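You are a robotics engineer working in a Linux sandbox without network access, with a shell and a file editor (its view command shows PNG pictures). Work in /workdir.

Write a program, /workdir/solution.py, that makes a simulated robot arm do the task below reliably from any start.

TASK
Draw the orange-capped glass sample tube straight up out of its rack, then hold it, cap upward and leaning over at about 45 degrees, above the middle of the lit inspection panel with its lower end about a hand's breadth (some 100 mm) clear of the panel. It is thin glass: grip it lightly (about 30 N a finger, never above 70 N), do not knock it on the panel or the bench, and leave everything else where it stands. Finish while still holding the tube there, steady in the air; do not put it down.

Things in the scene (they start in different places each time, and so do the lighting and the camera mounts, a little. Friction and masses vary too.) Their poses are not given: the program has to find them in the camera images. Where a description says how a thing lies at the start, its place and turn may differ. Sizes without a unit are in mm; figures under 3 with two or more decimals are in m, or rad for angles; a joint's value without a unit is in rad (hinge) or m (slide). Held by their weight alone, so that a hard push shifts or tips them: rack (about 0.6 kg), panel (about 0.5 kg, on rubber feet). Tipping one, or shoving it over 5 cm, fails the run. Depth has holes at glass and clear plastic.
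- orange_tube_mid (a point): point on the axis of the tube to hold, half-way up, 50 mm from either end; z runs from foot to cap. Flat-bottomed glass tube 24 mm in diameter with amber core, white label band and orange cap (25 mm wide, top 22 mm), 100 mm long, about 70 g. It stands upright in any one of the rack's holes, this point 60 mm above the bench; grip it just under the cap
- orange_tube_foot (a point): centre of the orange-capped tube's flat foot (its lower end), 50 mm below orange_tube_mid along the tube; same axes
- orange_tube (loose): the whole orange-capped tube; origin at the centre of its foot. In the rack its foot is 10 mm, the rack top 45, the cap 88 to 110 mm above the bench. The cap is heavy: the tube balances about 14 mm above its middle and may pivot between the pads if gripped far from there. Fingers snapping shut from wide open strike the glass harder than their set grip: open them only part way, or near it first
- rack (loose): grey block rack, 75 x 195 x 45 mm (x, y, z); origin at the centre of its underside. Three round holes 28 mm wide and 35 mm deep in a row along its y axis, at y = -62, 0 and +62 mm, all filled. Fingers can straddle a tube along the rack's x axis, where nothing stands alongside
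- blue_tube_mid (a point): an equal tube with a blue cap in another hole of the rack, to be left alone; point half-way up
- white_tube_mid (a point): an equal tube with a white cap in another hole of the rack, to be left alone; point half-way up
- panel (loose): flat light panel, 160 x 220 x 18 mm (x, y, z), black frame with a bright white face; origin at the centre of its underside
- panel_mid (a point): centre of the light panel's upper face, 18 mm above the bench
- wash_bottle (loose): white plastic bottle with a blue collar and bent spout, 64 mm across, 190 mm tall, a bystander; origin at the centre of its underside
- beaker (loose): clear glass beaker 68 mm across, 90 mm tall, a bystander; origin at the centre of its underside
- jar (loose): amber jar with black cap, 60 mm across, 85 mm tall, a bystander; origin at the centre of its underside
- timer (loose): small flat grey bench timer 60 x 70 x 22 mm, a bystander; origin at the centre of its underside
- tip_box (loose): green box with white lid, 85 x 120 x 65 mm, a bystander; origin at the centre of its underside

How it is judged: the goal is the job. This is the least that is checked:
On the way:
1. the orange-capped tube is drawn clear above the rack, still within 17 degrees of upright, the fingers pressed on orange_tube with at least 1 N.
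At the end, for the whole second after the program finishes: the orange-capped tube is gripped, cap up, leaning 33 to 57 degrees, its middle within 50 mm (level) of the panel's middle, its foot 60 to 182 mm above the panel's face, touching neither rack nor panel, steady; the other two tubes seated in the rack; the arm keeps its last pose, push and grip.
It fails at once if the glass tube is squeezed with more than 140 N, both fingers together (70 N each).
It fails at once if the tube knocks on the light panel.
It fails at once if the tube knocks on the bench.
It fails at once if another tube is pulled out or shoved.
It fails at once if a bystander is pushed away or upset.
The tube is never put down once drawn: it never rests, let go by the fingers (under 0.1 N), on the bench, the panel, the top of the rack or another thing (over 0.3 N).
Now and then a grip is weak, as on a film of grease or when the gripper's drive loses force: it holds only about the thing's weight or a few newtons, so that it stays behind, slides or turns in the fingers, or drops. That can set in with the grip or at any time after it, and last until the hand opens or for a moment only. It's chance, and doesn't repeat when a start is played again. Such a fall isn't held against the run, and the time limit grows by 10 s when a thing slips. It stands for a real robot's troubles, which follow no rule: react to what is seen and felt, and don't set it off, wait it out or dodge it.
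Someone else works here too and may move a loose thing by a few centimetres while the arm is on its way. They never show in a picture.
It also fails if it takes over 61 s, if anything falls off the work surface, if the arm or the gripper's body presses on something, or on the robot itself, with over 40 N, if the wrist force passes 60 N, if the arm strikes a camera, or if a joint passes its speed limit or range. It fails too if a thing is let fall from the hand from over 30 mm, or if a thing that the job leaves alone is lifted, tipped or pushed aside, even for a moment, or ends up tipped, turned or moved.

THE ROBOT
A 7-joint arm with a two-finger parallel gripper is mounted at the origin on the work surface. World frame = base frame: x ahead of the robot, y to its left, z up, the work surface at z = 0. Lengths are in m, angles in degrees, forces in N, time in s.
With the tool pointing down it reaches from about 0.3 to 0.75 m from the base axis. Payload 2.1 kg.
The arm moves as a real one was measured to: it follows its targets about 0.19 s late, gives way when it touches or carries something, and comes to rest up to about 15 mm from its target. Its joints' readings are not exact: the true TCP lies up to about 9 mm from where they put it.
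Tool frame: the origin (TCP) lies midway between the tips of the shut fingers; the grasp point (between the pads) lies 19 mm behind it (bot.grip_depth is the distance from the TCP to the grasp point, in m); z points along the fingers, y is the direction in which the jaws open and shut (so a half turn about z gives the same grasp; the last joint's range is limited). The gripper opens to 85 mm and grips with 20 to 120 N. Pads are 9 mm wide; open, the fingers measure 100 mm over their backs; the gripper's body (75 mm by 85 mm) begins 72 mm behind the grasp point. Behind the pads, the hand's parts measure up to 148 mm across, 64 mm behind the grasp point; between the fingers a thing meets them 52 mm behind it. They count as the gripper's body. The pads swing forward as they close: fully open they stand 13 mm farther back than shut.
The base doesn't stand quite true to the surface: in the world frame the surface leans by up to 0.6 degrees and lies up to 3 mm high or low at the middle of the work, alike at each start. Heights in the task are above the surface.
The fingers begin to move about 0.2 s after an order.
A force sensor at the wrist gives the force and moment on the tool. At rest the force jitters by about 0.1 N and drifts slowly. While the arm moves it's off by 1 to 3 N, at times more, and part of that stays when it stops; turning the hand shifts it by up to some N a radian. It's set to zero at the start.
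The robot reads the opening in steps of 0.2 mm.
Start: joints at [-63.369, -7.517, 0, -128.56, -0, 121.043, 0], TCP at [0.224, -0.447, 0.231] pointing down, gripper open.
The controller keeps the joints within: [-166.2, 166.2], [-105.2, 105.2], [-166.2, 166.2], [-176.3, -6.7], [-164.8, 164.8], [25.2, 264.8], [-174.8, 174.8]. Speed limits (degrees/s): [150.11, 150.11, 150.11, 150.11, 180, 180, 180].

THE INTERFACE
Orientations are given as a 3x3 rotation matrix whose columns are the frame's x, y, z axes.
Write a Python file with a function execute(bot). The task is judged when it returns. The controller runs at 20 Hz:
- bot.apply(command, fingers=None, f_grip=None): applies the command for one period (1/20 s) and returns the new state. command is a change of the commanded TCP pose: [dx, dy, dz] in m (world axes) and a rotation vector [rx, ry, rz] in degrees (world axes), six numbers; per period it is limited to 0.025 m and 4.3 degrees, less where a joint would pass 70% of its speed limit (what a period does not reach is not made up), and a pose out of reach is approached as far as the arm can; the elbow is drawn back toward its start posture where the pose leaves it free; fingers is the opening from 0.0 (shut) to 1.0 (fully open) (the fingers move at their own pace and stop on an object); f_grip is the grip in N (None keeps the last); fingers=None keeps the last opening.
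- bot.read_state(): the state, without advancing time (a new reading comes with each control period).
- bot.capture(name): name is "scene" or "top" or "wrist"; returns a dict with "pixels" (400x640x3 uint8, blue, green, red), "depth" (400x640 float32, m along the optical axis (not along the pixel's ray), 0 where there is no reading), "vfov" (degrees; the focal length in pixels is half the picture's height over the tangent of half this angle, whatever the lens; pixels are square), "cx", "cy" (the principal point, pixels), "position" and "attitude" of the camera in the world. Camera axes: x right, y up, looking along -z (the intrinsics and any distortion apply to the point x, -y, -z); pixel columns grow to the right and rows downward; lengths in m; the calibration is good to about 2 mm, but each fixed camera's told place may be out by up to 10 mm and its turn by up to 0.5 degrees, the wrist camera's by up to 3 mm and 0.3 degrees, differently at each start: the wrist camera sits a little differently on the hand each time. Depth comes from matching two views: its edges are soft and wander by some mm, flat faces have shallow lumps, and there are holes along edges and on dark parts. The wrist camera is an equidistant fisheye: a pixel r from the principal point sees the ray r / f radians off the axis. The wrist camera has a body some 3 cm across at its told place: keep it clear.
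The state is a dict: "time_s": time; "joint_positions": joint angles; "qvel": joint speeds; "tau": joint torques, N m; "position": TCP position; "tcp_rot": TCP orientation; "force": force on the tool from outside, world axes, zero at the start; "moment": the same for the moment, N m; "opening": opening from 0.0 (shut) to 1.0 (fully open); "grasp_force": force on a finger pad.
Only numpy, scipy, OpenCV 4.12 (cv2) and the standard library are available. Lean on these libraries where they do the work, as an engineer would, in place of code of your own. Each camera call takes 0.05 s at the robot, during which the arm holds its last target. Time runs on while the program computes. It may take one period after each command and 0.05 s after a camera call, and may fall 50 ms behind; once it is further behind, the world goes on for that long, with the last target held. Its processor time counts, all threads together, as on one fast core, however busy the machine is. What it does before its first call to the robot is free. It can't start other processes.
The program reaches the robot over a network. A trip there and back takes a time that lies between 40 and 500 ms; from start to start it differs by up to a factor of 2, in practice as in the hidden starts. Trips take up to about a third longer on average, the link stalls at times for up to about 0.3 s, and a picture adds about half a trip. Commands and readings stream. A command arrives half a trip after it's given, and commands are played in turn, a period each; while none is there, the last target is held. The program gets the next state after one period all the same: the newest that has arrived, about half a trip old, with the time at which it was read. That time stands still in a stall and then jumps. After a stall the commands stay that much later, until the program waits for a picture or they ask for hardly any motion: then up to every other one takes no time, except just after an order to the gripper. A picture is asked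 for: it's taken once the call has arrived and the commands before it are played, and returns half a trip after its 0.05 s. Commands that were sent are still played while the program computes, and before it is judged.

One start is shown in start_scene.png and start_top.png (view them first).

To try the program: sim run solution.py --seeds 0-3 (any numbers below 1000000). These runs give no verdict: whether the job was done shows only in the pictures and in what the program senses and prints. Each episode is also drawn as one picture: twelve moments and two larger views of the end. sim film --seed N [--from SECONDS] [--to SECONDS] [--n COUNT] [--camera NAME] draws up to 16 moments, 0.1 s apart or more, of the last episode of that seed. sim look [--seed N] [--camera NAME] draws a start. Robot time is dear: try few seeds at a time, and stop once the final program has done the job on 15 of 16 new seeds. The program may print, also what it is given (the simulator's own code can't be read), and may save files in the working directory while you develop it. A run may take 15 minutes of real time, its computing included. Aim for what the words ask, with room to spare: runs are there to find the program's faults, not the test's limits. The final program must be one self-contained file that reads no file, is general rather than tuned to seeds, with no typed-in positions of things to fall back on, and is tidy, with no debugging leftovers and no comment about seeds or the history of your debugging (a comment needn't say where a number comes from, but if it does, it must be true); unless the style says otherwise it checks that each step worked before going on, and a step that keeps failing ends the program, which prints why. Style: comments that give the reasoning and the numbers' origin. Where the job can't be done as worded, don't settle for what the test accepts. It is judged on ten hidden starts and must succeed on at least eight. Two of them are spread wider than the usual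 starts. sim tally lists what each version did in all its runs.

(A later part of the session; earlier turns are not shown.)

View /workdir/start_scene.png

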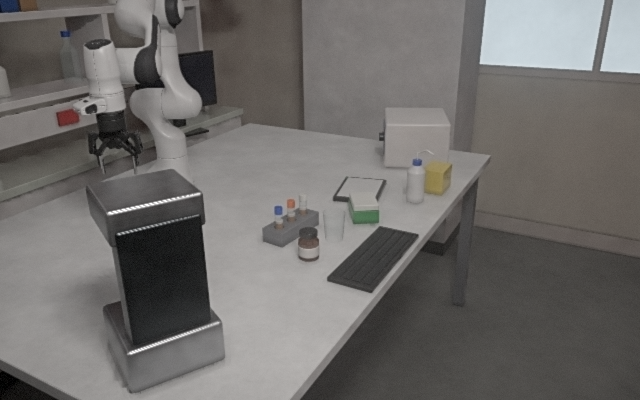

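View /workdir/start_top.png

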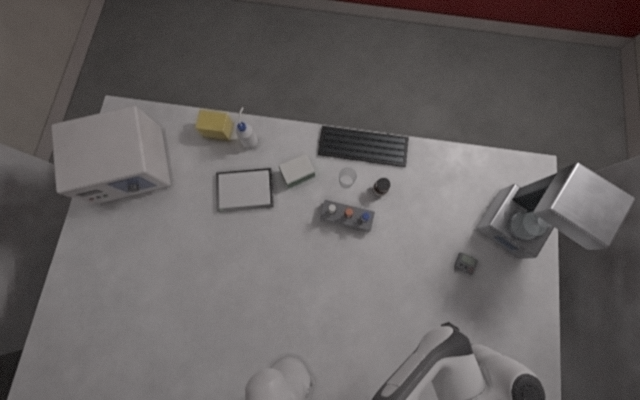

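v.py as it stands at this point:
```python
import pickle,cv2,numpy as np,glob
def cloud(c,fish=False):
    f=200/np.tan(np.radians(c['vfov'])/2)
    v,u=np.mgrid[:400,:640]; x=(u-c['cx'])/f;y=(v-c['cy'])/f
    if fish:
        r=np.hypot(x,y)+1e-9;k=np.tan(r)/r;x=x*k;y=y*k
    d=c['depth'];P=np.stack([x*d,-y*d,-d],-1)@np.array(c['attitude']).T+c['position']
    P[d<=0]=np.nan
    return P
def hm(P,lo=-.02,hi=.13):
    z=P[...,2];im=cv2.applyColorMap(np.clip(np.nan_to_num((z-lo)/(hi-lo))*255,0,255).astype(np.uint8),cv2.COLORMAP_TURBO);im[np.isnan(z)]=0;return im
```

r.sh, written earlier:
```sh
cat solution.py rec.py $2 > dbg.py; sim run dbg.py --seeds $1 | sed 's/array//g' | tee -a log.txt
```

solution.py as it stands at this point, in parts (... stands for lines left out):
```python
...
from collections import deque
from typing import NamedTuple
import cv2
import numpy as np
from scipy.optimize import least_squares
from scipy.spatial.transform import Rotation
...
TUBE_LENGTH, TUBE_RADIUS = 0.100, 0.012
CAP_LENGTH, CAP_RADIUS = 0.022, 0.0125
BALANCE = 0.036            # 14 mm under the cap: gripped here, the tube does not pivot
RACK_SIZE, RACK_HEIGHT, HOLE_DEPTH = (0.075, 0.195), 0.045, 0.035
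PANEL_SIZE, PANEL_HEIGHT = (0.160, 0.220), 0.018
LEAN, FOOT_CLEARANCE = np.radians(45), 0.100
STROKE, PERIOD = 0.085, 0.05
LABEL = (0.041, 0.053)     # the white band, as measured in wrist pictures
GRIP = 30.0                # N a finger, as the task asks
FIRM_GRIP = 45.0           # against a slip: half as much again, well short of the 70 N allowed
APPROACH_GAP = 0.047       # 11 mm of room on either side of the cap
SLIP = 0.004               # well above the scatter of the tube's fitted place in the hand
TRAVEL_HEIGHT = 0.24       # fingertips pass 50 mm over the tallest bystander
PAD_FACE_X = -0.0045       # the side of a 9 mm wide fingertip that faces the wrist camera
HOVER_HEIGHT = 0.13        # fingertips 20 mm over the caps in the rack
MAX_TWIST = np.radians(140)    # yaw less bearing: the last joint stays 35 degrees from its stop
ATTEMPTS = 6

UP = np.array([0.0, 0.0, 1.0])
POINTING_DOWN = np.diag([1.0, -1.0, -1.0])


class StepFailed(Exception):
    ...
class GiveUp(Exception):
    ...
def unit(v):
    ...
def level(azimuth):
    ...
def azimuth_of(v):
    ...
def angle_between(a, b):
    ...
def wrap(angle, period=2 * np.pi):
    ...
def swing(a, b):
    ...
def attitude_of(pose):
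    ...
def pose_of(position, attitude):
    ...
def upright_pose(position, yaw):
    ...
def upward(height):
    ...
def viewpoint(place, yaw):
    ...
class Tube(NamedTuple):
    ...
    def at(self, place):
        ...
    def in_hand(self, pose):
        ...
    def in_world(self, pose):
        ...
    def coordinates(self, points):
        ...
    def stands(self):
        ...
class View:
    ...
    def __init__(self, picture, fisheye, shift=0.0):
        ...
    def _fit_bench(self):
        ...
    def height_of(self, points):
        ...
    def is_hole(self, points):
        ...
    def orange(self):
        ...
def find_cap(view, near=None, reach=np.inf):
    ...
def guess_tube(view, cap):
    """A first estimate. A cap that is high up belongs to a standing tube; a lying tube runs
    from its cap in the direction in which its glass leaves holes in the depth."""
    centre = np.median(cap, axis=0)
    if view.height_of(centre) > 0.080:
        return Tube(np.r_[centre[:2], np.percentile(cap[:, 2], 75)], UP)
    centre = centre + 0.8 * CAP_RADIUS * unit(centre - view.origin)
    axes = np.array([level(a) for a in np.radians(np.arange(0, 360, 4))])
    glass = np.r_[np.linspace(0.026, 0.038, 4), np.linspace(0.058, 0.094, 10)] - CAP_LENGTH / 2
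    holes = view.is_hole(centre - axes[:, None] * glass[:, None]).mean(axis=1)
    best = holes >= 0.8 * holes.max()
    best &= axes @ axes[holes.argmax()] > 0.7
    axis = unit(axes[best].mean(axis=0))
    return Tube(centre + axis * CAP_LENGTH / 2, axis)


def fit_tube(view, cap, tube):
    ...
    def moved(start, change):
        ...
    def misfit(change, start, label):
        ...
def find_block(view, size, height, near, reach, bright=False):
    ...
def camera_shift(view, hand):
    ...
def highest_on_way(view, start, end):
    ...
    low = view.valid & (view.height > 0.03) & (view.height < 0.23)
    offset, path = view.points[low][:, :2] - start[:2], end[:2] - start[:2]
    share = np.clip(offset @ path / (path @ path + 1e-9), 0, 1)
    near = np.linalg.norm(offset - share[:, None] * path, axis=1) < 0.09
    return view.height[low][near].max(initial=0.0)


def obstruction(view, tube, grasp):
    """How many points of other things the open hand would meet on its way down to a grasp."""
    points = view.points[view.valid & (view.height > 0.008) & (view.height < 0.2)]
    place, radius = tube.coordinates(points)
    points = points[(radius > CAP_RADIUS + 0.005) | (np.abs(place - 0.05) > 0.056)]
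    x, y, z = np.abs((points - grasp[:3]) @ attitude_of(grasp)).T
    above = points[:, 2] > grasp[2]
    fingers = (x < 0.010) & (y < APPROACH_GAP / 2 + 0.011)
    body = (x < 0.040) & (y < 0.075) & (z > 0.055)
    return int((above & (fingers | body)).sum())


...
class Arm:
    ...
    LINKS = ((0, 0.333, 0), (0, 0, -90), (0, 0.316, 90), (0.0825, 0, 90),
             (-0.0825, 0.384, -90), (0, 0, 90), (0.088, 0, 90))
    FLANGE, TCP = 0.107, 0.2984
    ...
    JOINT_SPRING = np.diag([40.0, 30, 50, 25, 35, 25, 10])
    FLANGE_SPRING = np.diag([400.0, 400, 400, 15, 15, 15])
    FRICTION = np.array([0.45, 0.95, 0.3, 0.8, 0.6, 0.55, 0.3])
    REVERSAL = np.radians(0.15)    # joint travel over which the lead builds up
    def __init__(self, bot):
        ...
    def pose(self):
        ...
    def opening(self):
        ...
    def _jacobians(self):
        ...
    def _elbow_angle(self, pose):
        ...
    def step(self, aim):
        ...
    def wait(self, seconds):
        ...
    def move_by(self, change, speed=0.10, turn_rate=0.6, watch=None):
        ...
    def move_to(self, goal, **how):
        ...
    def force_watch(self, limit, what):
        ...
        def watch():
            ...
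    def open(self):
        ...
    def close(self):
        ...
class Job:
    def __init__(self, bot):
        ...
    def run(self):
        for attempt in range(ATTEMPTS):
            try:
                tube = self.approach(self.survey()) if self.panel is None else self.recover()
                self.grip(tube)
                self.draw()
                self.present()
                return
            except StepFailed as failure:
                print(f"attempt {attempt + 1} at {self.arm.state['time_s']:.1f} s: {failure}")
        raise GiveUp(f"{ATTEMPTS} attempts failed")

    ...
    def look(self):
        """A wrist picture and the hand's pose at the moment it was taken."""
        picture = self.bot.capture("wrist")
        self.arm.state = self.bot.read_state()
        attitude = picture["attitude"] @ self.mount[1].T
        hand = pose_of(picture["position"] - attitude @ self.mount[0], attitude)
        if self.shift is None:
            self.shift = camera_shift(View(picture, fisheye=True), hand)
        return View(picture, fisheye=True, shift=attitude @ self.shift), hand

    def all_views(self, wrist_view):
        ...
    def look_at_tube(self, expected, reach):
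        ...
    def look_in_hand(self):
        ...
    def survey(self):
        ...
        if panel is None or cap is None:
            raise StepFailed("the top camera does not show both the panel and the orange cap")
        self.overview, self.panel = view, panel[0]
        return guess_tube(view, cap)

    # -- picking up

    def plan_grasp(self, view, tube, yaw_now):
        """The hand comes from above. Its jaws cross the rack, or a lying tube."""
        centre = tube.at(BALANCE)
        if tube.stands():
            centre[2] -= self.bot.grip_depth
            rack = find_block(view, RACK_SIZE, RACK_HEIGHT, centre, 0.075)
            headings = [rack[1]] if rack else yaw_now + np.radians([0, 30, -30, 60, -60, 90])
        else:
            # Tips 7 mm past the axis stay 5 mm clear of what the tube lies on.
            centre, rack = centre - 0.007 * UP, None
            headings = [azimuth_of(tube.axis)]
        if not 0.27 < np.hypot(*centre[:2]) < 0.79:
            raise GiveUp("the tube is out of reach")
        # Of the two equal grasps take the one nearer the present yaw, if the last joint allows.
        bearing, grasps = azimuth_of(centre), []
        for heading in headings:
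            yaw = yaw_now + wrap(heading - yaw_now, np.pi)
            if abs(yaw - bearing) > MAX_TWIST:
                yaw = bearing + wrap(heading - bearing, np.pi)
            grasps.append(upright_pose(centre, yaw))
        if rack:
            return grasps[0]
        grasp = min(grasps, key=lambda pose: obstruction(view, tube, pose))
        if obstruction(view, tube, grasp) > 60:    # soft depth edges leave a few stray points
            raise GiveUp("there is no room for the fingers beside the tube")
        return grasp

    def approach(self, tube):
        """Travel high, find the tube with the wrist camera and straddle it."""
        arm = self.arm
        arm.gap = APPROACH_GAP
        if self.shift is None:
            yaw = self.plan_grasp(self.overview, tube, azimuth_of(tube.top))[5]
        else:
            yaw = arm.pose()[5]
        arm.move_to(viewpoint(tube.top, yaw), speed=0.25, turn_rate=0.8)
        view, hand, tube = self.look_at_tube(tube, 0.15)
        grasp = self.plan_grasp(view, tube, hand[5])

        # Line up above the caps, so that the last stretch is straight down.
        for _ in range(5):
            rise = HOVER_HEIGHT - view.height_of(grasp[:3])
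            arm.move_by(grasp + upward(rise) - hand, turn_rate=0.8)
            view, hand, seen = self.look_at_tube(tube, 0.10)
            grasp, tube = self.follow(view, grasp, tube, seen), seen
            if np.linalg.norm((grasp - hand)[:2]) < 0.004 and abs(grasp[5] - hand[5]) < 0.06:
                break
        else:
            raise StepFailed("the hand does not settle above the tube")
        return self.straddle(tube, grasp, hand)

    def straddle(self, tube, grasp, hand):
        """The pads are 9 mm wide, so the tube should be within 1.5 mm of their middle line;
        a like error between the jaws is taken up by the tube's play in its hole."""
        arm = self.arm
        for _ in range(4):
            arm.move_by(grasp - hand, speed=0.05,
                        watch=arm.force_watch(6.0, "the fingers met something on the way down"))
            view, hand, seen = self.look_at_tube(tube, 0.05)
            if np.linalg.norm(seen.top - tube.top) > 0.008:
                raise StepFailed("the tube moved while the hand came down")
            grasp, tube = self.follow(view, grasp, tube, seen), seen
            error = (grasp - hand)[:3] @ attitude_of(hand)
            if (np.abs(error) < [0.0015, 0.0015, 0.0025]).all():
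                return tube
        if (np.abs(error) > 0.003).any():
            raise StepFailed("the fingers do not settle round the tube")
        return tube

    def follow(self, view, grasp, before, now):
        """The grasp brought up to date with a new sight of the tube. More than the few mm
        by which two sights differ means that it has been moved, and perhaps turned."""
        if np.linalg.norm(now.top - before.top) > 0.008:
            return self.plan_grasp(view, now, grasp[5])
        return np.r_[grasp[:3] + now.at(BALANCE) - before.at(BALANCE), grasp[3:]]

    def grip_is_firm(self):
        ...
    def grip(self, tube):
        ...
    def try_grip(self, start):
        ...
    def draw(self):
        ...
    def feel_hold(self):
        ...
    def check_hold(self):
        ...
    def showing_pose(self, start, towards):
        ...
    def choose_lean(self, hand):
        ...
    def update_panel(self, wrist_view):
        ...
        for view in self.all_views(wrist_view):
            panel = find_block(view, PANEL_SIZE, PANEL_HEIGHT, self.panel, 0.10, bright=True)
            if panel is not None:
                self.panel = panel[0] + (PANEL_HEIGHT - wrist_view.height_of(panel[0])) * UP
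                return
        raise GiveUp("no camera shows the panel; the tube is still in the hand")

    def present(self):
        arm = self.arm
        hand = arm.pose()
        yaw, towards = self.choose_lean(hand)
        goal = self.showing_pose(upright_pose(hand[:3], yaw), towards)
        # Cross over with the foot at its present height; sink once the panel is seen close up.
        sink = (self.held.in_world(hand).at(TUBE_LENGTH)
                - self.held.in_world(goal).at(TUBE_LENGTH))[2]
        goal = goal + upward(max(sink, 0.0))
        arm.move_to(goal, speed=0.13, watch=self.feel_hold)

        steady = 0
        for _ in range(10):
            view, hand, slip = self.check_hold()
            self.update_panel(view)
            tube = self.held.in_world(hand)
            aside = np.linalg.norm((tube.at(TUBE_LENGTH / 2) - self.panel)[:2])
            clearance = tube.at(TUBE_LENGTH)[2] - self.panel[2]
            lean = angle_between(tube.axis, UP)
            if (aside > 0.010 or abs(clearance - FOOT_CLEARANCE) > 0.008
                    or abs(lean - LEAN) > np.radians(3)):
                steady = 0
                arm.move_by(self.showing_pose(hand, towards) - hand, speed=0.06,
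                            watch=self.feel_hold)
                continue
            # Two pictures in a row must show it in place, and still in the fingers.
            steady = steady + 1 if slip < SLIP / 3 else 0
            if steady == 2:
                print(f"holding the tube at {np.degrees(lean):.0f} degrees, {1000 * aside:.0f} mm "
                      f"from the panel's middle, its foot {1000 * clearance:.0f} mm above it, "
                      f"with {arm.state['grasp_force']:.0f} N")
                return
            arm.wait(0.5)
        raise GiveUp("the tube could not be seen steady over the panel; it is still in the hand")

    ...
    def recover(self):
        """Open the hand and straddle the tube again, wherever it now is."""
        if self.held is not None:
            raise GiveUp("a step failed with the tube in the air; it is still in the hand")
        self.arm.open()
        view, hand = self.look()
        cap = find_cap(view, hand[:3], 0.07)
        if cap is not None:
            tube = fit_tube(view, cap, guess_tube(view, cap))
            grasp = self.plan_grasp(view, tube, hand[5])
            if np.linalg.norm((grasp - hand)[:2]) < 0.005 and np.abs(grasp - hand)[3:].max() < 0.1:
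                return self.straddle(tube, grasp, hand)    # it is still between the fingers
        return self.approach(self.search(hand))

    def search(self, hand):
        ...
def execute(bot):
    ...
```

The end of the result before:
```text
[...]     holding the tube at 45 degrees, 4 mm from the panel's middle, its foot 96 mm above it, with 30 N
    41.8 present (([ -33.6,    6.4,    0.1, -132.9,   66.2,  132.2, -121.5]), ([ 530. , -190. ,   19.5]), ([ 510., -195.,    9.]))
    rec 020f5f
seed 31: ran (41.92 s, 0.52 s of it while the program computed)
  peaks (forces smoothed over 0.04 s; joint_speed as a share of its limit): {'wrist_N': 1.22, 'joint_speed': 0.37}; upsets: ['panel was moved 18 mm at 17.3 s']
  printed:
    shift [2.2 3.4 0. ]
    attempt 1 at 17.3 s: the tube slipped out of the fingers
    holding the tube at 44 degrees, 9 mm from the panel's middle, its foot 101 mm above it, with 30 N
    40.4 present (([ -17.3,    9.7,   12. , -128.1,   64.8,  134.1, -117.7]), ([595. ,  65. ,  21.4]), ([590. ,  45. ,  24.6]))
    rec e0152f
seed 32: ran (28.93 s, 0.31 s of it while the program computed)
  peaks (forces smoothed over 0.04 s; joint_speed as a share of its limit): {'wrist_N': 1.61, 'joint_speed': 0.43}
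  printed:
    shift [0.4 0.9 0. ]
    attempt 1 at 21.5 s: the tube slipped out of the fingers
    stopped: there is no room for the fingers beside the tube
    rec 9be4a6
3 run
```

```bash
cd /workdir; grep look_at o.txt | tail -2; python3 - <<'E'
from v import *
L,p=pickle.load(open('d/9be4a6.pk','rb'))
cv2.imwrite('m.png',np.hstack([p[-1][1]['pixels'],p[-2][1]['pixels']]))
E
```

View /workdir/m.png

```text
    11.0 look_at_tube (([ 634.3, -261.4,  114.6]), ([  0.2,   0.1, 100. ]), ([ -0.8,  -0.4, -53.9]))
    27.5 look_at_tube (([639.7,  29.4,  17. ]), ([ 71.5, -70. ,  -0.2]), ([ -5.6,  -3.8, 223.4]))
```

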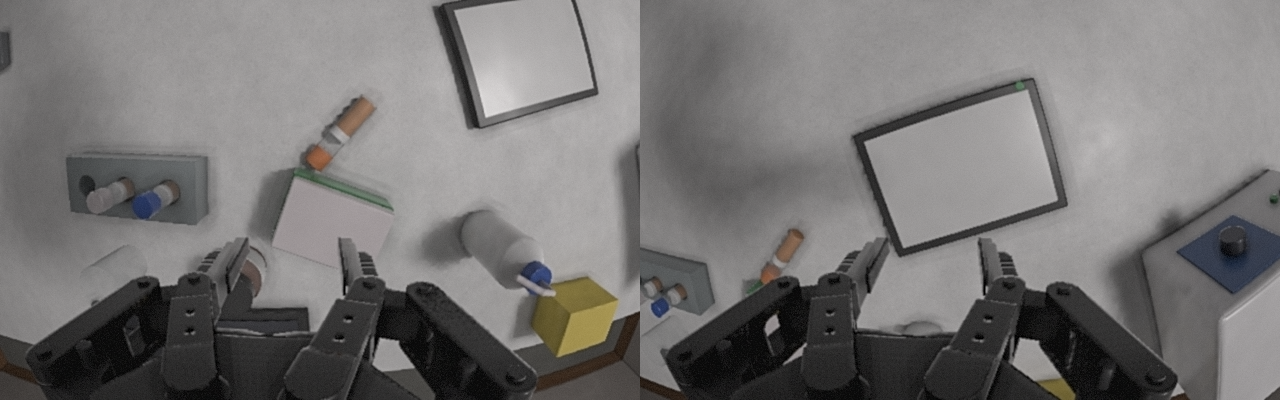

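```bash
cd /workdir; python3 - <<'E'
s=open('solution.py').read()
def rep(a,b):
    global s
    assert s.count(a)==1,a
    s=s.replace(a,b)
def between(a,b,new):
    global s
    i=s.index(a);j=s.index(b,i);s=s[:i]+new+s[j:]
rep('''    centre = np.median(cap, axis=0)
    if view.height_of(centre) > 0.080:
        return Tube(np.r_[centre[:2], np.percentile(cap[:, 2], 75)], UP)
''','''    centre = np.median(cap, axis=0)
    top = np.r_[centre[:2], np.percentile(cap[:, 2], 75)]
    if view.height_of(top) > 0.080:    # lying on the rack it would reach 70 mm
        return Tube(top, UP)
''')
between('def obstruction','\n\n# ------','''def is_clear(view, hand, tube, grasp):
    """Whether the open hand can come straight down to a grasp without meeting other things."""
    points = view.points[view.valid & (view.height > 0.008) & (view.height < 0.2)]
    place, radius = tube.coordinates(points)
    is_tube = (radius < CAP_RADIUS + 0.005) & (np.abs(place - TUBE_LENGTH / 2) < 0.056)
    is_hand = ((points - hand[:3]) @ attitude_of(hand) * [[1], [-1]][0] < 0).all(axis=1)
    return False
''')
between('    is_hand =','\n\n# ------','''    x, y, z = ((points - hand[:3]) @ attitude_of(hand)).T
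    is_hand = (np.abs(x) < 0.045) & (np.abs(y) < 0.080) & (z < 0.005)
    x, y, z = ((points[~is_tube & ~is_hand] - grasp[:3]) @ attitude_of(grasp)).T
    met = np.zeros(len(x), bool)
    for half_x, half_y, behind in HAND_OUTLINE:
        met |= (np.abs(x) < half_x) & (np.abs(y) < half_y) & (z < -behind)
    return met.sum() < 60    # soft depth edges leave a few stray points
''')
rep('ATTEMPTS = 6','''# Fingers, linkage and body as boxes: half sizes in tool x and y, and where each begins behind
# the tips. From the task's figures and the wrist depth, with about 3 mm added.
HAND_OUTLINE = ((0.011, 0.035, 0.0), (0.011, 0.043, 0.020), (0.023, 0.077, 0.045),
                (0.041, 0.046, 0.088))
ATTEMPTS = 6''')
between('    def plan_grasp','    def approach','''    def plan_grasp(self, view, hand, tube):
        """The hand comes from above. Its jaws cross the rack, or a lying tube."""
        if not 0.27 < np.hypot(*tube.at(BALANCE)[:2]) < 0.79:
            raise GiveUp("the tube is out of reach")

        def grasp_at(tips, heading):
            """Of the two equal grasps, the one nearer the present yaw if the last joint allows."""
            yaw, bearing = hand[5] + wrap(heading - hand[5], np.pi), azimuth_of(tips)
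            if abs(yaw - bearing) > MAX_TWIST:
                yaw = bearing + wrap(heading - bearing, np.pi)
            return upright_pose(tips, yaw)

        if tube.stands():
            tips = tube.at(BALANCE) - self.bot.grip_depth * UP
            rack = find_block(view, RACK_SIZE, RACK_HEIGHT, tips, 0.075)
            if rack:
                return grasp_at(tips, rack[1])
            grasps = [grasp_at(tips, hand[5] + turn)
                      for turn in np.radians([0, 30, -30, 60, -60, 90])]
        else:
            # Tips 7 mm past the axis stay 5 mm clear of what the tube lies on. Where the
            # balance point is hemmed in, a place up to 24 mm towards the foot has to do.
            grasps = [grasp_at(tube.at(BALANCE + further) - 0.007 * UP, azimuth_of(tube.axis))
                      for further in (0.0, 0.008, 0.016, 0.024)]
        for grasp in grasps:
            if is_clear(view, hand, tube, grasp):
                return grasp
        raise GiveUp("there is no room for the fingers beside the tube")

''')
rep('''        if self.shift is None:
            yaw = self.plan_grasp(self.overview, tube, azimuth_of(tube.top))[5]
        else:
            yaw = arm.pose()[5]
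''','''        yaw = arm.pose()[5]
        if self.shift is None:    # on the first trip, turn to the rack's heading on the way
            yaw = self.plan_grasp(self.overview, viewpoint(tube.top, azimuth_of(tube.top)), tube)[5]
''')
s=s.replace('self.plan_grasp(view, tube, hand[5])','self.plan_grasp(view, hand, tube)').replace('self.follow(view, grasp','self.follow(view, hand, grasp')
rep('def follow(self, view, grasp','def follow(self, view, hand, grasp')
rep('self.plan_grasp(view, now, grasp[5])','self.plan_grasp(view, hand, now)')
open('solution.py','w').write(s)
E
cat > c.py <<'E'
from v import *;import solution as S
np.set_printoptions(precision=1,suppress=True,linewidth=180)
L,p=pickle.load(open('d/8e0c9b.pk','rb'));n,c,s=p[3]
T=((cloud(c,1)-s['position'])@s['tcp_rot']*1000).reshape(-1,3)
for z in range(0,-110,-10):
    q=T[(T[:,2]<z)&(T[:,2]>z-10)&(abs(T[:,1])<90)&(abs(T[:,0])<60)];print(z,np.percentile(q[:,0],2),np.percentile(abs(q[:,1]),97))
class B: grip_depth=.0187
J=S.Job.__new__(S.Job);J.bot=B
for k in ('9be4a6','2e90f5','020f5f','e27ca6','03cae9'):
    L,p=pickle.load(open(f'd/{k}.pk','rb'));r=[]
    for n,c,s in p:
        if n!='wrist' or s['time_s']<18 or s['grasp_force']>1:continue
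        v=S.View(c,True);h=S.pose_of(s['position'],s['tcp_rot']);cap=S.find_cap(v)
        if cap is None:continue
        t=S.fit_tube(v,cap,S.guess_tube(v,cap))
        try:g=J.plan_grasp(v,h,t);r.append((int(h[2]*1000),round(t.coordinates(g[None,:3])[0][0]*1000)))
        except S.GiveUp:r.append((int(h[2]*1000),'no'))
    print(k,r)
E
python3 c.py
```

```text
0 -3.5922739417754466 34.77196550185212
-10 -5.069556390174888 36.3097307075489
-20 -8.32589622637328 41.490625432186185
-30 -8.372038586981887 44.559449057138465
-40 -8.385038177823269 44.95118274883938
-50 -9.56902153058075 68.74991631432626
-60 -12.55941161193924 58.39413393375182
-70 -12.147399580090001 55.864500759261844
-80 -16.07542377093159 59.0601407561622
-90 -16.263675647567386 60.754347413654365
-100 -16.53720568916014 63.27370550061199
9be4a6 [(238, 36), (240, 44)]
2e90f5 [(240, 'no'), (240, 'no')]
020f5f [(182, 36), (240, 36), (131, 36), (9, 36)]
e27ca6 [(244, 36), (238, 36), (44, 36), (48, 36), (49, 36), (49, 36), (10, 36), (11, 36), (9, 36)]
03cae9 [(181, 36), (241, 36), (240, 36), (50, 36), (48, 36), (10, 36), (10, 36), (9, 36)]
```

```bash
cd /workdir; sed -i 's/((0.011, 0.035, 0.0), (0.011, 0.043, 0.020), (0.023, 0.077, 0.045),/((0.009, 0.037, 0.0), (0.012, 0.047, 0.020), (0.020, 0.077, 0.045),/' solution.py; python3 c.py | tail -5; sh r.sh 32-33 drop.py >o.txt; grep -v -e look_ -e drawn o.txt; awk 'length>100' solution.py; python3 -m pyflakes solution.py 2>&1 | head -3
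```

```text
9be4a6 [(238, 36), (240, 36)]
2e90f5 [(240, 'no'), (240, 'no')]
020f5f [(182, 36), (240, 36), (131, 36), (9, 36)]
e27ca6 [(244, 36), (238, 36), (44, 36), (48, 36), (49, 36), (49, 36), (10, 36), (11, 36), (9, 36)]
03cae9 [(181, 36), (241, 36), (240, 36), (50, 36), (48, 36), (10, 36), (10, 36), (9, 36)]
seed 32: ran (41.89 s, 0.53 s of it while the program computed)
  peaks (forces smoothed over 0.04 s; joint_speed as a share of its limit): {'wrist_N': 3.58, 'joint_speed': 0.41}
  printed:
    shift [0.5 0.7 0. ]
    attempt 1 at 19.0 s: the tube slipped out of the fingers
    holding the tube at 45 degrees, 4 mm from the panel's middle, its foot 98 mm above it, with 30 N
    40.4 present (([  50. ,   10.1,   -5.5, -127. ,  -64.5,  133.8,  119.2]), ([505. , 320. ,  23.4]), ([490. , 345. ,  28.9]))
    rec 7a231b
seed 33: ran (52.31 s, 0.47 s of it while the program computed)
  peaks (forces smoothed over 0.04 s; joint_speed as a share of its limit): {'wrist_N': 1.77, 'joint_speed': 0.45}; upsets: ['panel was moved 18 mm at 45.1 s']
  printed:
    shift [3.3 1.4 0. ]
    attempt 1 at 18.9 s: the tube slipped out of the fingers
    attempt 2 at 33.0 s: poor grip: 2 N at 24 mm
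    holding the tube at 47 degrees, 7 mm from the panel's middle, its foot 99 mm above it, with 30 N
    50.8 present (([ -46.5,  -29.7,   90.2, -142.1,  -25.6,  153.8,   95.5]), ([460. , 280. ,  25.6]), ([425. , 285. ,  27.7]))
    rec 61be58
2 run
        label = label[(np.abs((label - tube.top) @ side) < 0.009) & ((label - tube.top) @ front > 0)]
        return np.arccos(np.clip((0.327 ** 2 + 0.393 ** 2 - span ** 2) / (2 * 0.327 * 0.393), -1, 1))
```

```bash
cd /workdir; grep look_ o.txt | tail -14; python3 - <<'E'
from v import *
np.set_printoptions(precision=1,suppress=True,linewidth=180)
L,p=pickle.load(open('d/61be58.pk','rb'))
for l in L[::8]+L[-1:]:
    s=l[2]
    if s['time_s']>39:print('%.2f'%s['time_s'],s['position']*1000,s['joint_positions'])
E
cp $(ls -t pics/*_33.png|head -1) m.png
```

View /workdir/m.png

```text
    10.7 look_at_tube (([ 416.4, -403.7,  113.6]), ([ -0.9,  -1. , 100. ]), ([  0.6,   1.4, -54.6]))
    12.4 look_in_hand (([  0.3,   0.3, -54.6]), ([  0.6,  -0.6, -57.3]), '29.3', ([ 418. , -403.7,   59.1]))
    14.1 look_in_hand (([  0.2,   0.3, -54.6]), ([  0.4,  -0.4, -57.3]), '29.3', ([ 418.3, -404.1,   74.8]))
    17.1 look_in_hand (([  0.3,   0.3, -54.5]), ([  0.5,  -0.4, -57.3]), '29.3', ([ 417.2, -404.5,  194.7]))
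    24.6 look_at_tube (([ 372.9, -549.6,   16.8]), ([-31.7, -94.8,   0.6]), ([ 13.1,  -6.6, 221.6]))
    26.7 look_at_tube (([ 373.6, -548.4,   16.8]), ([-31.6, -94.9,   0.3]), ([ 34.5,  -1.5, 116.1]))
    30.4 look_at_tube (([ 373.6, -547.4,   16.3]), ([-32.5, -94.6,   0.1]), ([37.8,  0.1, -5.2]))
    31.5 look_at_tube (([ 373.2, -547.5,   16.3]), ([-33.2, -94.3,   0.1]), ([35.7,  1.5, -6.6]))
    35.0 look_at_tube (([ 374. , -548.1,   16.4]), ([-33.1, -94.4,   0.3]), ([35.7,  0.6, -6.9]))
    36.8 look_in_hand (([35.7,  0.4, -6.8]), ([57.3,  0.2, -0. ]), '30.4', ([ 386.4, -514.6,    9.5]))
    40.0 look_in_hand (([35.3,  0.3, -6.7]), ([57.3,  0.5,  0. ]), '30.4', ([ 386.8, -513.8,  139.7]))
    48.2 look_in_hand (([35.4,  0.4, -6.9]), ([57.3,  0.4, -0.1]), '30.4', ([436.7, 275. , 191.4]))
    50.1 look_in_hand (([35.5,  0.4, -6.7]), ([57.3,  0.2,  0.2]), '30.4', ([471. , 279.9, 163.3]))
    50.8 look_in_hand (([35.3,  0.3, -6.9]), ([57.3, -0.1,  0. ]), '30.4', ([471.1, 280.3, 163.3]))
39.33 [ 387.1 -514.1  135.3] [ -52.3   22.6   -0.8 -103.5    0.3  125.9   55.5]
39.73 [ 386.9 -513.8  139.8] [ -52.3   22.2   -0.8 -103.3    0.3  125.3   55.6]
40.35 [ 386.8 -513.8  139.7] [ -52.3   22.2   -0.8 -103.3    0.3  125.3   55.6]
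40.74 [ 388.7 -507.1  138.9] [ -52.3   21.4   -0.3 -104.8    0.3  126.2   55.5]
41.13 [ 391.5 -486.9  140. ] [ -52.3   18.2    0.9 -109.7    0.3  129.1   54.4]
41.55 [ 394.2 -450.3  142.1] [ -51.9   12.7    2.7 -118.1    1.   133.8   51.9]
41.93 [ 399.  -402.2  144.9] [ -50.2    6.     4.3 -127.7    2.6  139.2   49. ]
42.34 [ 403.7 -341.   148.6] [ -47.    -2.     6.  -138.6    5.   145.4   45.7]
42.75 [ 408.5 -269.   152.9] [ -41.6  -10.9    8.  -149.7    7.2  151.7   43.7]
43.15 [ 412.1 -192.9  157.7] [ -34.9  -19.7   11.2 -159.4    8.4  157.2   43.8]
43.54 [ 415.6 -114.6  162.7] [ -28.8  -27.4   18.4 -166.7    8.7  161.2   48.5]
43.95 [417.3 -36.1 167.9] [ -23.7  -33.6   29.4 -170.7    8.7  163.3   55.3]
44.34 [417.8  31.2 171.7] [ -20.7  -37.3   40.9 -171.3    8.7  163.7   62.3]
44.75 [422.1  97.8 177.5] [ -20.3  -39.    52.3 -168.2    7.2  162.7   68.5]
45.15 [424.8 157.5 181.8] [ -22.2  -39.8   62.3 -163.1    2.8  160.    74.9]
45.52 [428.4 202.4 186.2] [ -24.8  -39.9   69.3 -157.8   -3.1  157.2   80.4]
45.94 [432.4 239.9 191.3] [ -27.8  -39.8   75.2 -152.5   -8.8  154.2   84.8]
46.35 [434.9 258.7 193. ] [ -29.7  -39.2   78.2 -149.6  -12.   152.5   87. ]
46.73 [436.4 271.9 194.3] [ -30.9  -38.4   80.  -147.5  -14.9  151.2   88.9]
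47.15 [436.9 273.6 193.6] [ -31.1  -37.3   80.1 -147.1  -17.2  150.8   90.6]
47.55 [436.5 274.5 192.3] [ -31.1  -36.3   80.1 -146.9  -19.1  150.5   92.2]
48.36 [437.  275.  191.1] [ -31.1  -34.5   79.8 -146.5  -22.3  150.    94.5]
48.73 [437.6 276.3 187.8] [ -31.6  -33.1   79.9 -146.3  -23.1  150.1   94.8]
49.15 [457.4 277.  171.3] [ -40.4  -30.2   85.7 -143.9  -25.4  152.3   95.5]
49.55 [470.9 278.5 163.2] [ -46.4  -29.7   90.1 -142.2  -25.6  153.7   95.5]
50.23 [471.  280.  163.3] [ -46.5  -29.7   90.2 -142.1  -25.6  153.7   95.5]
50.62 [471.1 280.2 163.3] [ -46.5  -29.7   90.2 -142.1  -25.6  153.8   95.5]
50.62 [471.1 280.2 163.3] [ -46.5  -29.7   90.2 -142.1  -25.6  153.8   95.5]
```

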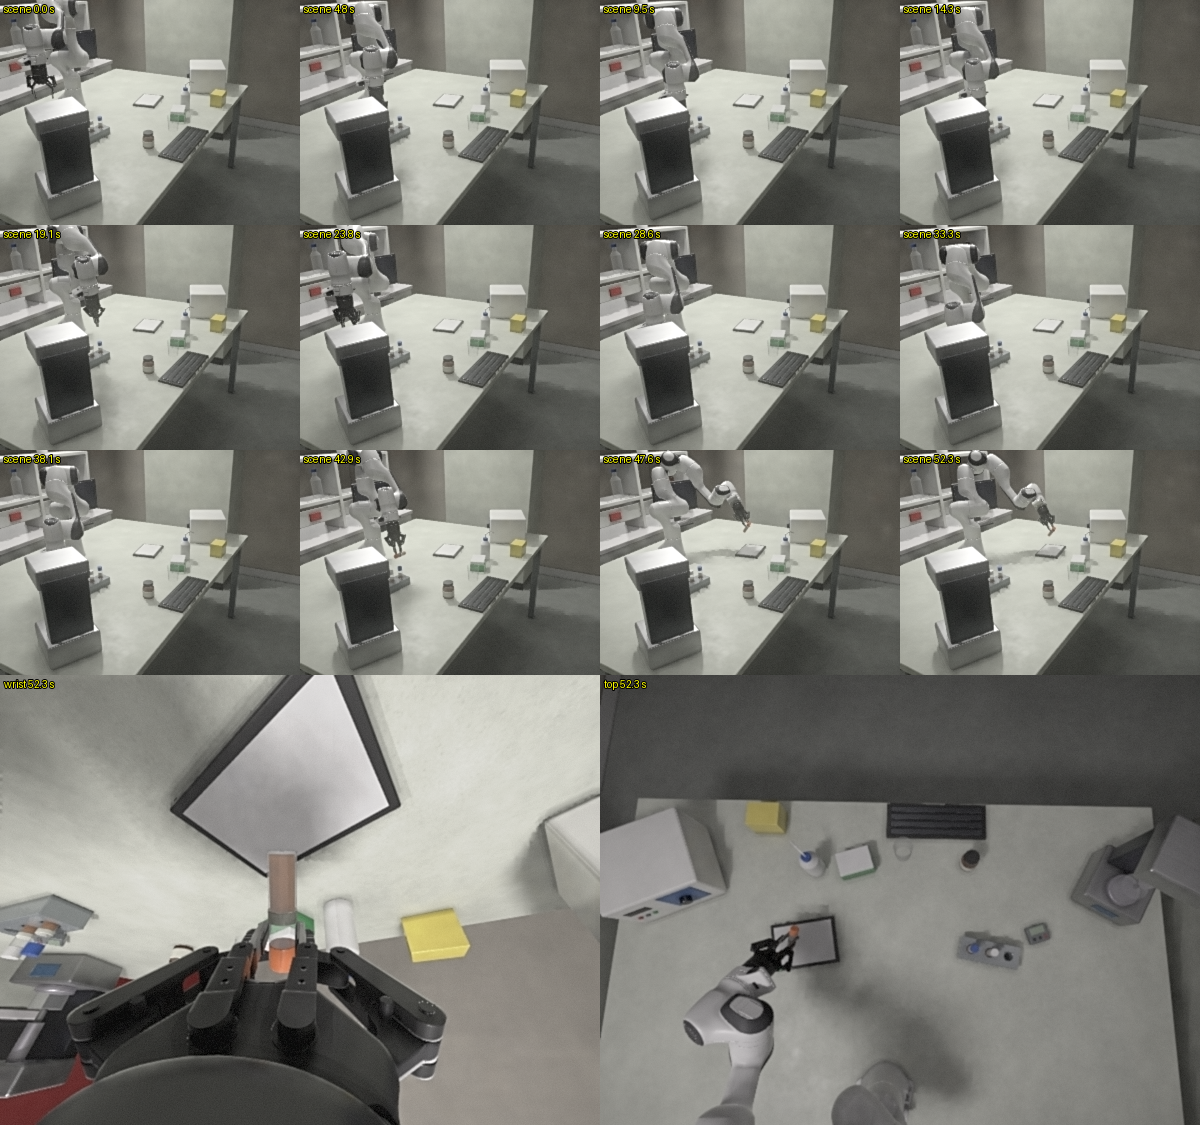

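```bash
cd /workdir; python3 - <<'E'
s=open('solution.py').read()
def rep(a,b):
    global s
    assert s.count(a)==1,a
    s=s.replace(a,b)
rep('''    def present(self):
        arm = self.arm
''','''    def carry(self):
        """Cross to the panel, leaning the tube on the way; returns the azimuth of the lean."""
        arm = self.arm
''')
rep('''        arm.move_to(goal, speed=0.13, watch=self.feel_hold)

        steady = 0
''','''        # Check the hold half-way. That point is kept 0.5 m out: nearer the base, the leaning
        # hand would fold the elbow up to its stop.
        halfway = (hand + goal) / 2
        halfway[:2] *= max(1.0, 0.5 / np.hypot(*halfway[:2]))
        arm.move_to(halfway, speed=0.13, watch=self.feel_hold)
        before = self.held.at(TUBE_LENGTH)
        self.check_hold()
        sagged = attitude_of(goal) @ (before - self.held.at(TUBE_LENGTH))
        arm.move_to(goal + upward(max(sagged[2], 0.0)), speed=0.13, watch=self.feel_hold)
        return towards

    def present(self, towards):
        """Correct the pose by sight until the tube is in place and steady."""
        arm, steady = self.arm, 0
''')
rep('self.present()','self.present(self.carry())')
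rep('''        label = label[(np.abs((label - tube.top) @ side) < 0.009) & ((label - tube.top) @ front > 0)]
''','''        offset = label - tube.top
        label = label[(np.abs(offset @ side) < 0.009) & (offset @ front > 0)]
''')
rep('''        return np.arccos(np.clip((0.327 ** 2 + 0.393 ** 2 - span ** 2) / (2 * 0.327 * 0.393), -1, 1))
''','''        cosine = (0.327 ** 2 + 0.393 ** 2 - span ** 2) / (2 * 0.327 * 0.393)
        return np.arccos(np.clip(cosine, -1.0, 1.0))
''')
open('solution.py','w').write(s)
E
sim run solution.py --seeds 1000-1007 | tee f1.txt | grep -v -e drawn -e printed
```

```text
seed 1000: ran (24.74 s, 0.35 s of it while the program computed)
  peaks (forces smoothed over 0.04 s; joint_speed as a share of its limit): {'wrist_N': 1.68, 'joint_speed': 0.38}; upsets: ['panel was moved 30 mm at 18.4 s']
    holding the tube at 45 degrees, 1 mm from the panel's middle, its foot 98 mm above it, with 29 N
seed 1001: ran (28.92 s, 0.33 s of it while the program computed)
  peaks (forces smoothed over 0.04 s; joint_speed as a share of its limit): {'wrist_N': 2.09, 'joint_speed': 0.31}; upsets: ['panel was moved 31 mm at 23.0 s']
    holding the tube at 45 degrees, 3 mm from the panel's middle, its foot 99 mm above it, with 29 N
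seed 1002: ran (27.87 s, 0.35 s of it while the program computed)
  peaks (forces smoothed over 0.04 s; joint_speed as a share of its limit): {'wrist_N': 1.21, 'joint_speed': 0.32}
    holding the tube at 45 degrees, 0 mm from the panel's middle, its foot 100 mm above it, with 29 N
seed 1003: ran (26.66 s, 0.35 s of it while the program computed)
  peaks (forces smoothed over 0.04 s; joint_speed as a share of its limit): {'wrist_N': 2.08, 'joint_speed': 0.29}; upsets: ['panel was moved 34 mm at 20.8 s']
    holding the tube at 45 degrees, 1 mm from the panel's middle, its foot 100 mm above it, with 29 N
seed 1004: ran (25.74 s, 0.4 s of it while the program computed)
  peaks (forces smoothed over 0.04 s; joint_speed as a share of its limit): {'wrist_N': 3.4, 'joint_speed': 0.25}; upsets: ['panel was moved 32 mm at 19.9 s']
    holding the tube at 45 degrees, 0 mm from the panel's middle, its foot 99 mm above it, with 29 N
seed 1005: ran (25.97 s, 0.35 s of it while the program computed)
  peaks (forces smoothed over 0.04 s; joint_speed as a share of its limit): {'wrist_N': 2.06, 'joint_speed': 0.29}
    holding the tube at 45 degrees, 2 mm from the panel's middle, its foot 100 mm above it, with 29 N
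seed 1006: ran (26.02 s, 0.4 s of it while the program computed)
  peaks (forces smoothed over 0.04 s; joint_speed as a share of its limit): {'wrist_N': 2.34, 'joint_speed': 0.36}; upsets: ['panel was moved 27 mm at 19.5 s']
    holding the tube at 45 degrees, 7 mm from the panel's middle, its foot 101 mm above it, with 29 N
seed 1007: ran (25.49 s, 0.42 s of it while the program computed)
  peaks (forces smoothed over 0.04 s; joint_speed as a share of its limit): {'wrist_N': 2.21, 'joint_speed': 0.38}; upsets: ['panel was moved 19 mm at 17.8 s']
    holding the tube at 45 degrees, 1 mm from the panel's middle, its foot 100 mm above it, with 29 N
8 run
```

```bash
cd /workdir; sim run solution.py --seeds 1008-1015 | tee f2.txt | grep -v -e drawn -e printed; python3 - <<'E'
import cv2,numpy as np,re
f=re.findall(r'picture: (\S+)',open('f1.txt').read()+open('f2.txt').read())
im=[cv2.imread(x) for x in f]
t=[np.hstack([cv2.resize(i[675:,:600],(240,180)),cv2.resize(i[790:1030,720:1080],(270,180))]) for i in im]
cv2.imwrite('m.png',np.vstack([np.hstack(t[i:i+3]+[t[0]*0]*(3-len(t[i:i+3]))) for i in range(0,16,3)]))
E
sim tally | tail -8
```

View /workdir/m.png

```text
seed 1008: ran (26.03 s, 0.42 s of it while the program computed)
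  peaks (forces smoothed over 0.04 s; joint_speed as a share of its limit): {'wrist_N': 1.52, 'joint_speed': 0.23}; upsets: ['panel was moved 19 mm at 20.0 s']
    holding the tube at 45 degrees, 2 mm from the panel's middle, its foot 98 mm above it, with 29 N
seed 1009: ran (24.53 s, 0.38 s of it while the program computed)
  peaks (forces smoothed over 0.04 s; joint_speed as a share of its limit): {'wrist_N': 2.5, 'joint_speed': 0.31}; upsets: ['panel was moved 32 mm at 17.2 s']
    the tube slipped 5 mm in the fingers
    holding the tube at 45 degrees, 4 mm from the panel's middle, its foot 103 mm above it, with 44 N
seed 1010: ran (24.47 s, 0.36 s of it while the program computed)
  peaks (forces smoothed over 0.04 s; joint_speed as a share of its limit): {'wrist_N': 2.59, 'joint_speed': 0.25}
    the tube slipped 6 mm in the fingers
    holding the tube at 45 degrees, 3 mm from the panel's middle, its foot 100 mm above it, with 44 N
seed 1011: ran (28.55 s, 0.46 s of it while the program computed)
  peaks (forces smoothed over 0.04 s; joint_speed as a share of its limit): {'wrist_N': 1.65, 'joint_speed': 0.4}; upsets: ['panel was moved 32 mm at 22.7 s']
    attempt 1 at 10.8 s: poor grip: 6 N at 24 mm
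    holding the tube at 45 degrees, 2 mm from the panel's middle, its foot 100 mm above it, with 29 N
seed 1012: ran (26.65 s, 0.35 s of it while the program computed)
  peaks (forces smoothed over 0.04 s; joint_speed as a share of its limit): {'wrist_N': 1.96, 'joint_speed': 0.26}
    holding the tube at 45 degrees, 1 mm from the panel's middle, its foot 95 mm above it, with 29 N
seed 1013: ran (31.82 s, 0.42 s of it while the program computed)
  peaks (forces smoothed over 0.04 s; joint_speed as a share of its limit): {'wrist_N': 2.25, 'joint_speed': 0.32}; upsets: ['panel was moved 30 mm at 26.2 s']
    attempt 1 at 14.8 s: weak grip: 29 N, and the tube slipped 3 mm
    holding the tube at 45 degrees, 5 mm from the panel's middle, its foot 100 mm above it, with 29 N
seed 1014: ran (27.67 s, 0.35 s of it while the program computed)
  peaks (forces smoothed over 0.04 s; joint_speed as a share of its limit): {'wrist_N': 1.01, 'joint_speed': 0.24}
    holding the tube at 45 degrees, 2 mm from the panel's middle, its foot 100 mm above it, with 29 N
seed 1015: ran (26.57 s, 0.34 s of it while the program computed)
  peaks (forces smoothed over 0.04 s; joint_speed as a share of its limit): {'wrist_N': 1.81, 'joint_speed': 0.29}; upsets: ['panel was moved 29 mm at 20.3 s']
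    holding the tube at 45 degrees, 7 mm from the panel's middle, its foot 100 mm above it, with 29 N
8 run
version 2, dbg.py: 2 runs, on seeds 0-1; peak wrist force 2 N, highest fall 0 mm, largest shift of a thing to be left alone 4 mm
version 3, dbg.py: 4 runs, on seeds 0-3; peak wrist force 2 N, highest fall 0 mm, largest shift of a thing to be left alone 0 mm
version 4, dbg.py: 12 runs, on seeds 4-15; peak wrist force 3 N, highest fall 0 mm, largest shift of a thing to be left alone 0 mm
version 5, dbg.py: 4 runs, on seeds 20-23; peak wrist force 7 N, highest fall 109 mm, largest shift of a thing to be left alone 0 mm
version 6, dbg.py: 6 runs, on seeds 24-29; peak wrist force 3 N, highest fall 98 mm, largest shift of a thing to be left alone 0 mm
version 7, dbg.py: 3 runs, on seeds 30-32; peak wrist force 4 N, highest fall 90 mm, largest shift of a thing to be left alone 1 mm
version 8, dbg.py: 2 runs, on seeds 32-33; peak wrist force 4 N, highest fall 77 mm, largest shift of a thing to be left alone 0 mm
version 9, solution.py as it stands: 16 runs, on seeds 1000-1015; peak wrist force 3 N, highest fall 0 mm, largest shift of a thing to be left alone 0 mm
```

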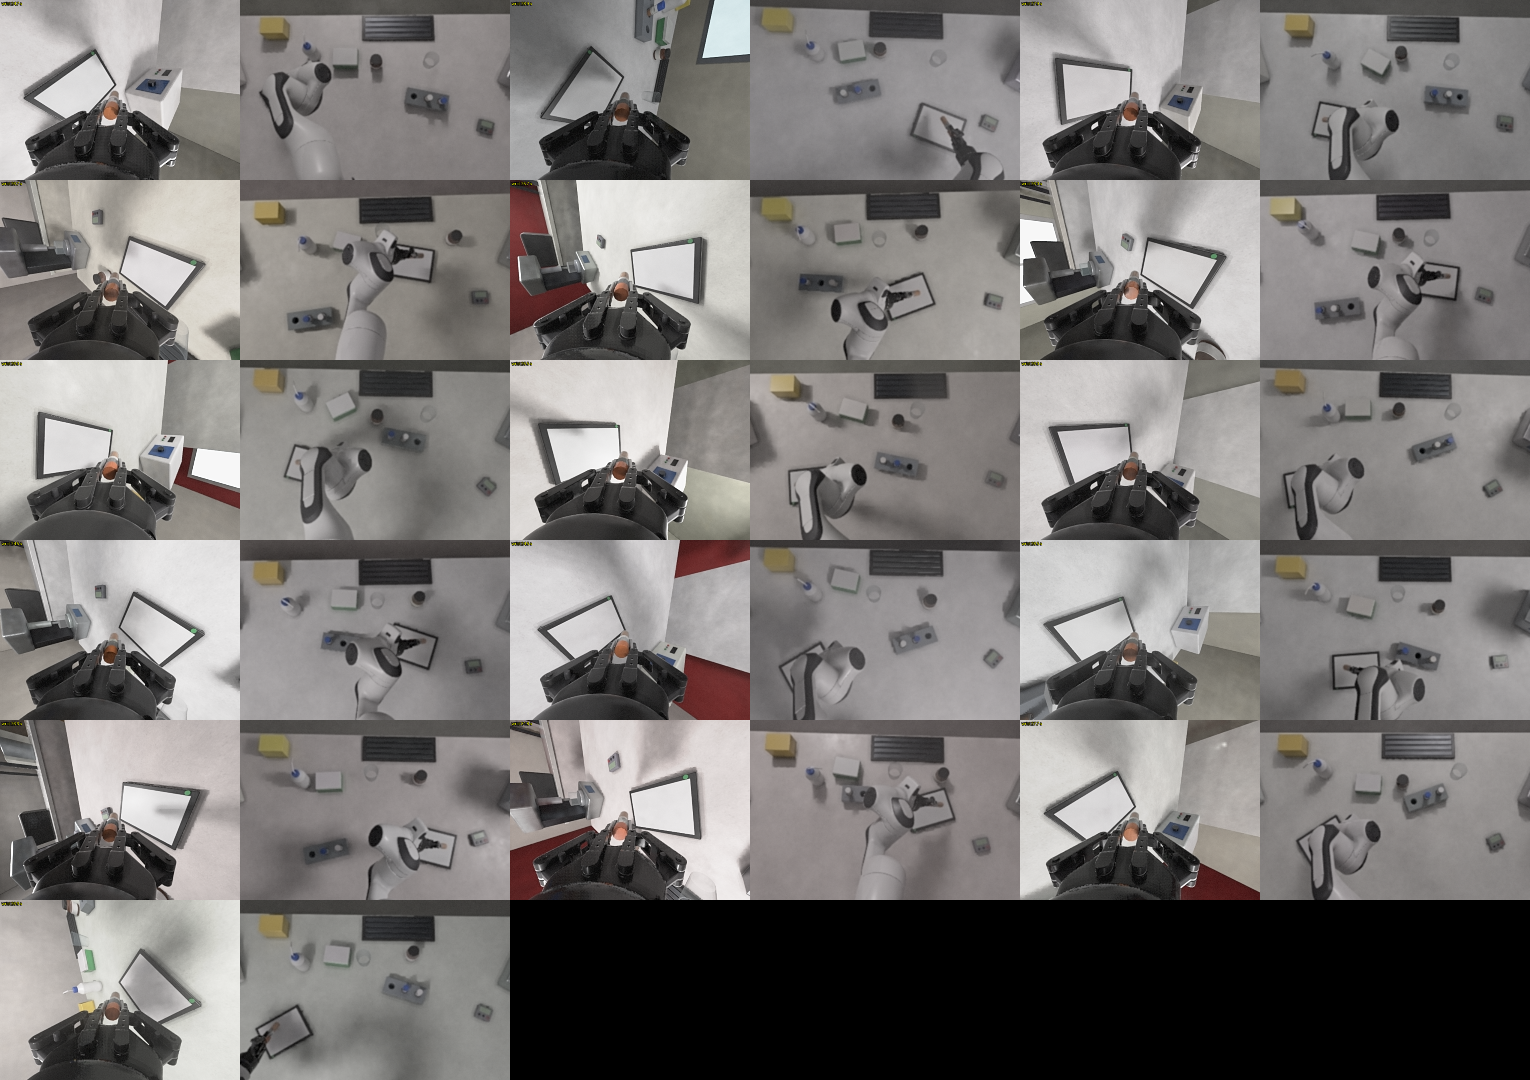

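```bash
cd /workdir; rm -rf d __pycache__ a.py b.py c.py k.py v.py p2.py probe.py dbg.py rec.py drop.py r.sh o.txt log.txt f1.txt f2.txt m.png; ls; grep -n -i -E "seed|debug|open\(.+\)|pickle" solution.py; sim tally | tail -1
```

```text
pics
solution.py
start_scene.png
start_top.png
462:    def open(self):
version 9, solution.py as it stands: 16 runs, on seeds 1000-1015; peak wrist force 3 N, highest fall 0 mm, largest shift of a thing to be left alone 0 mm
```

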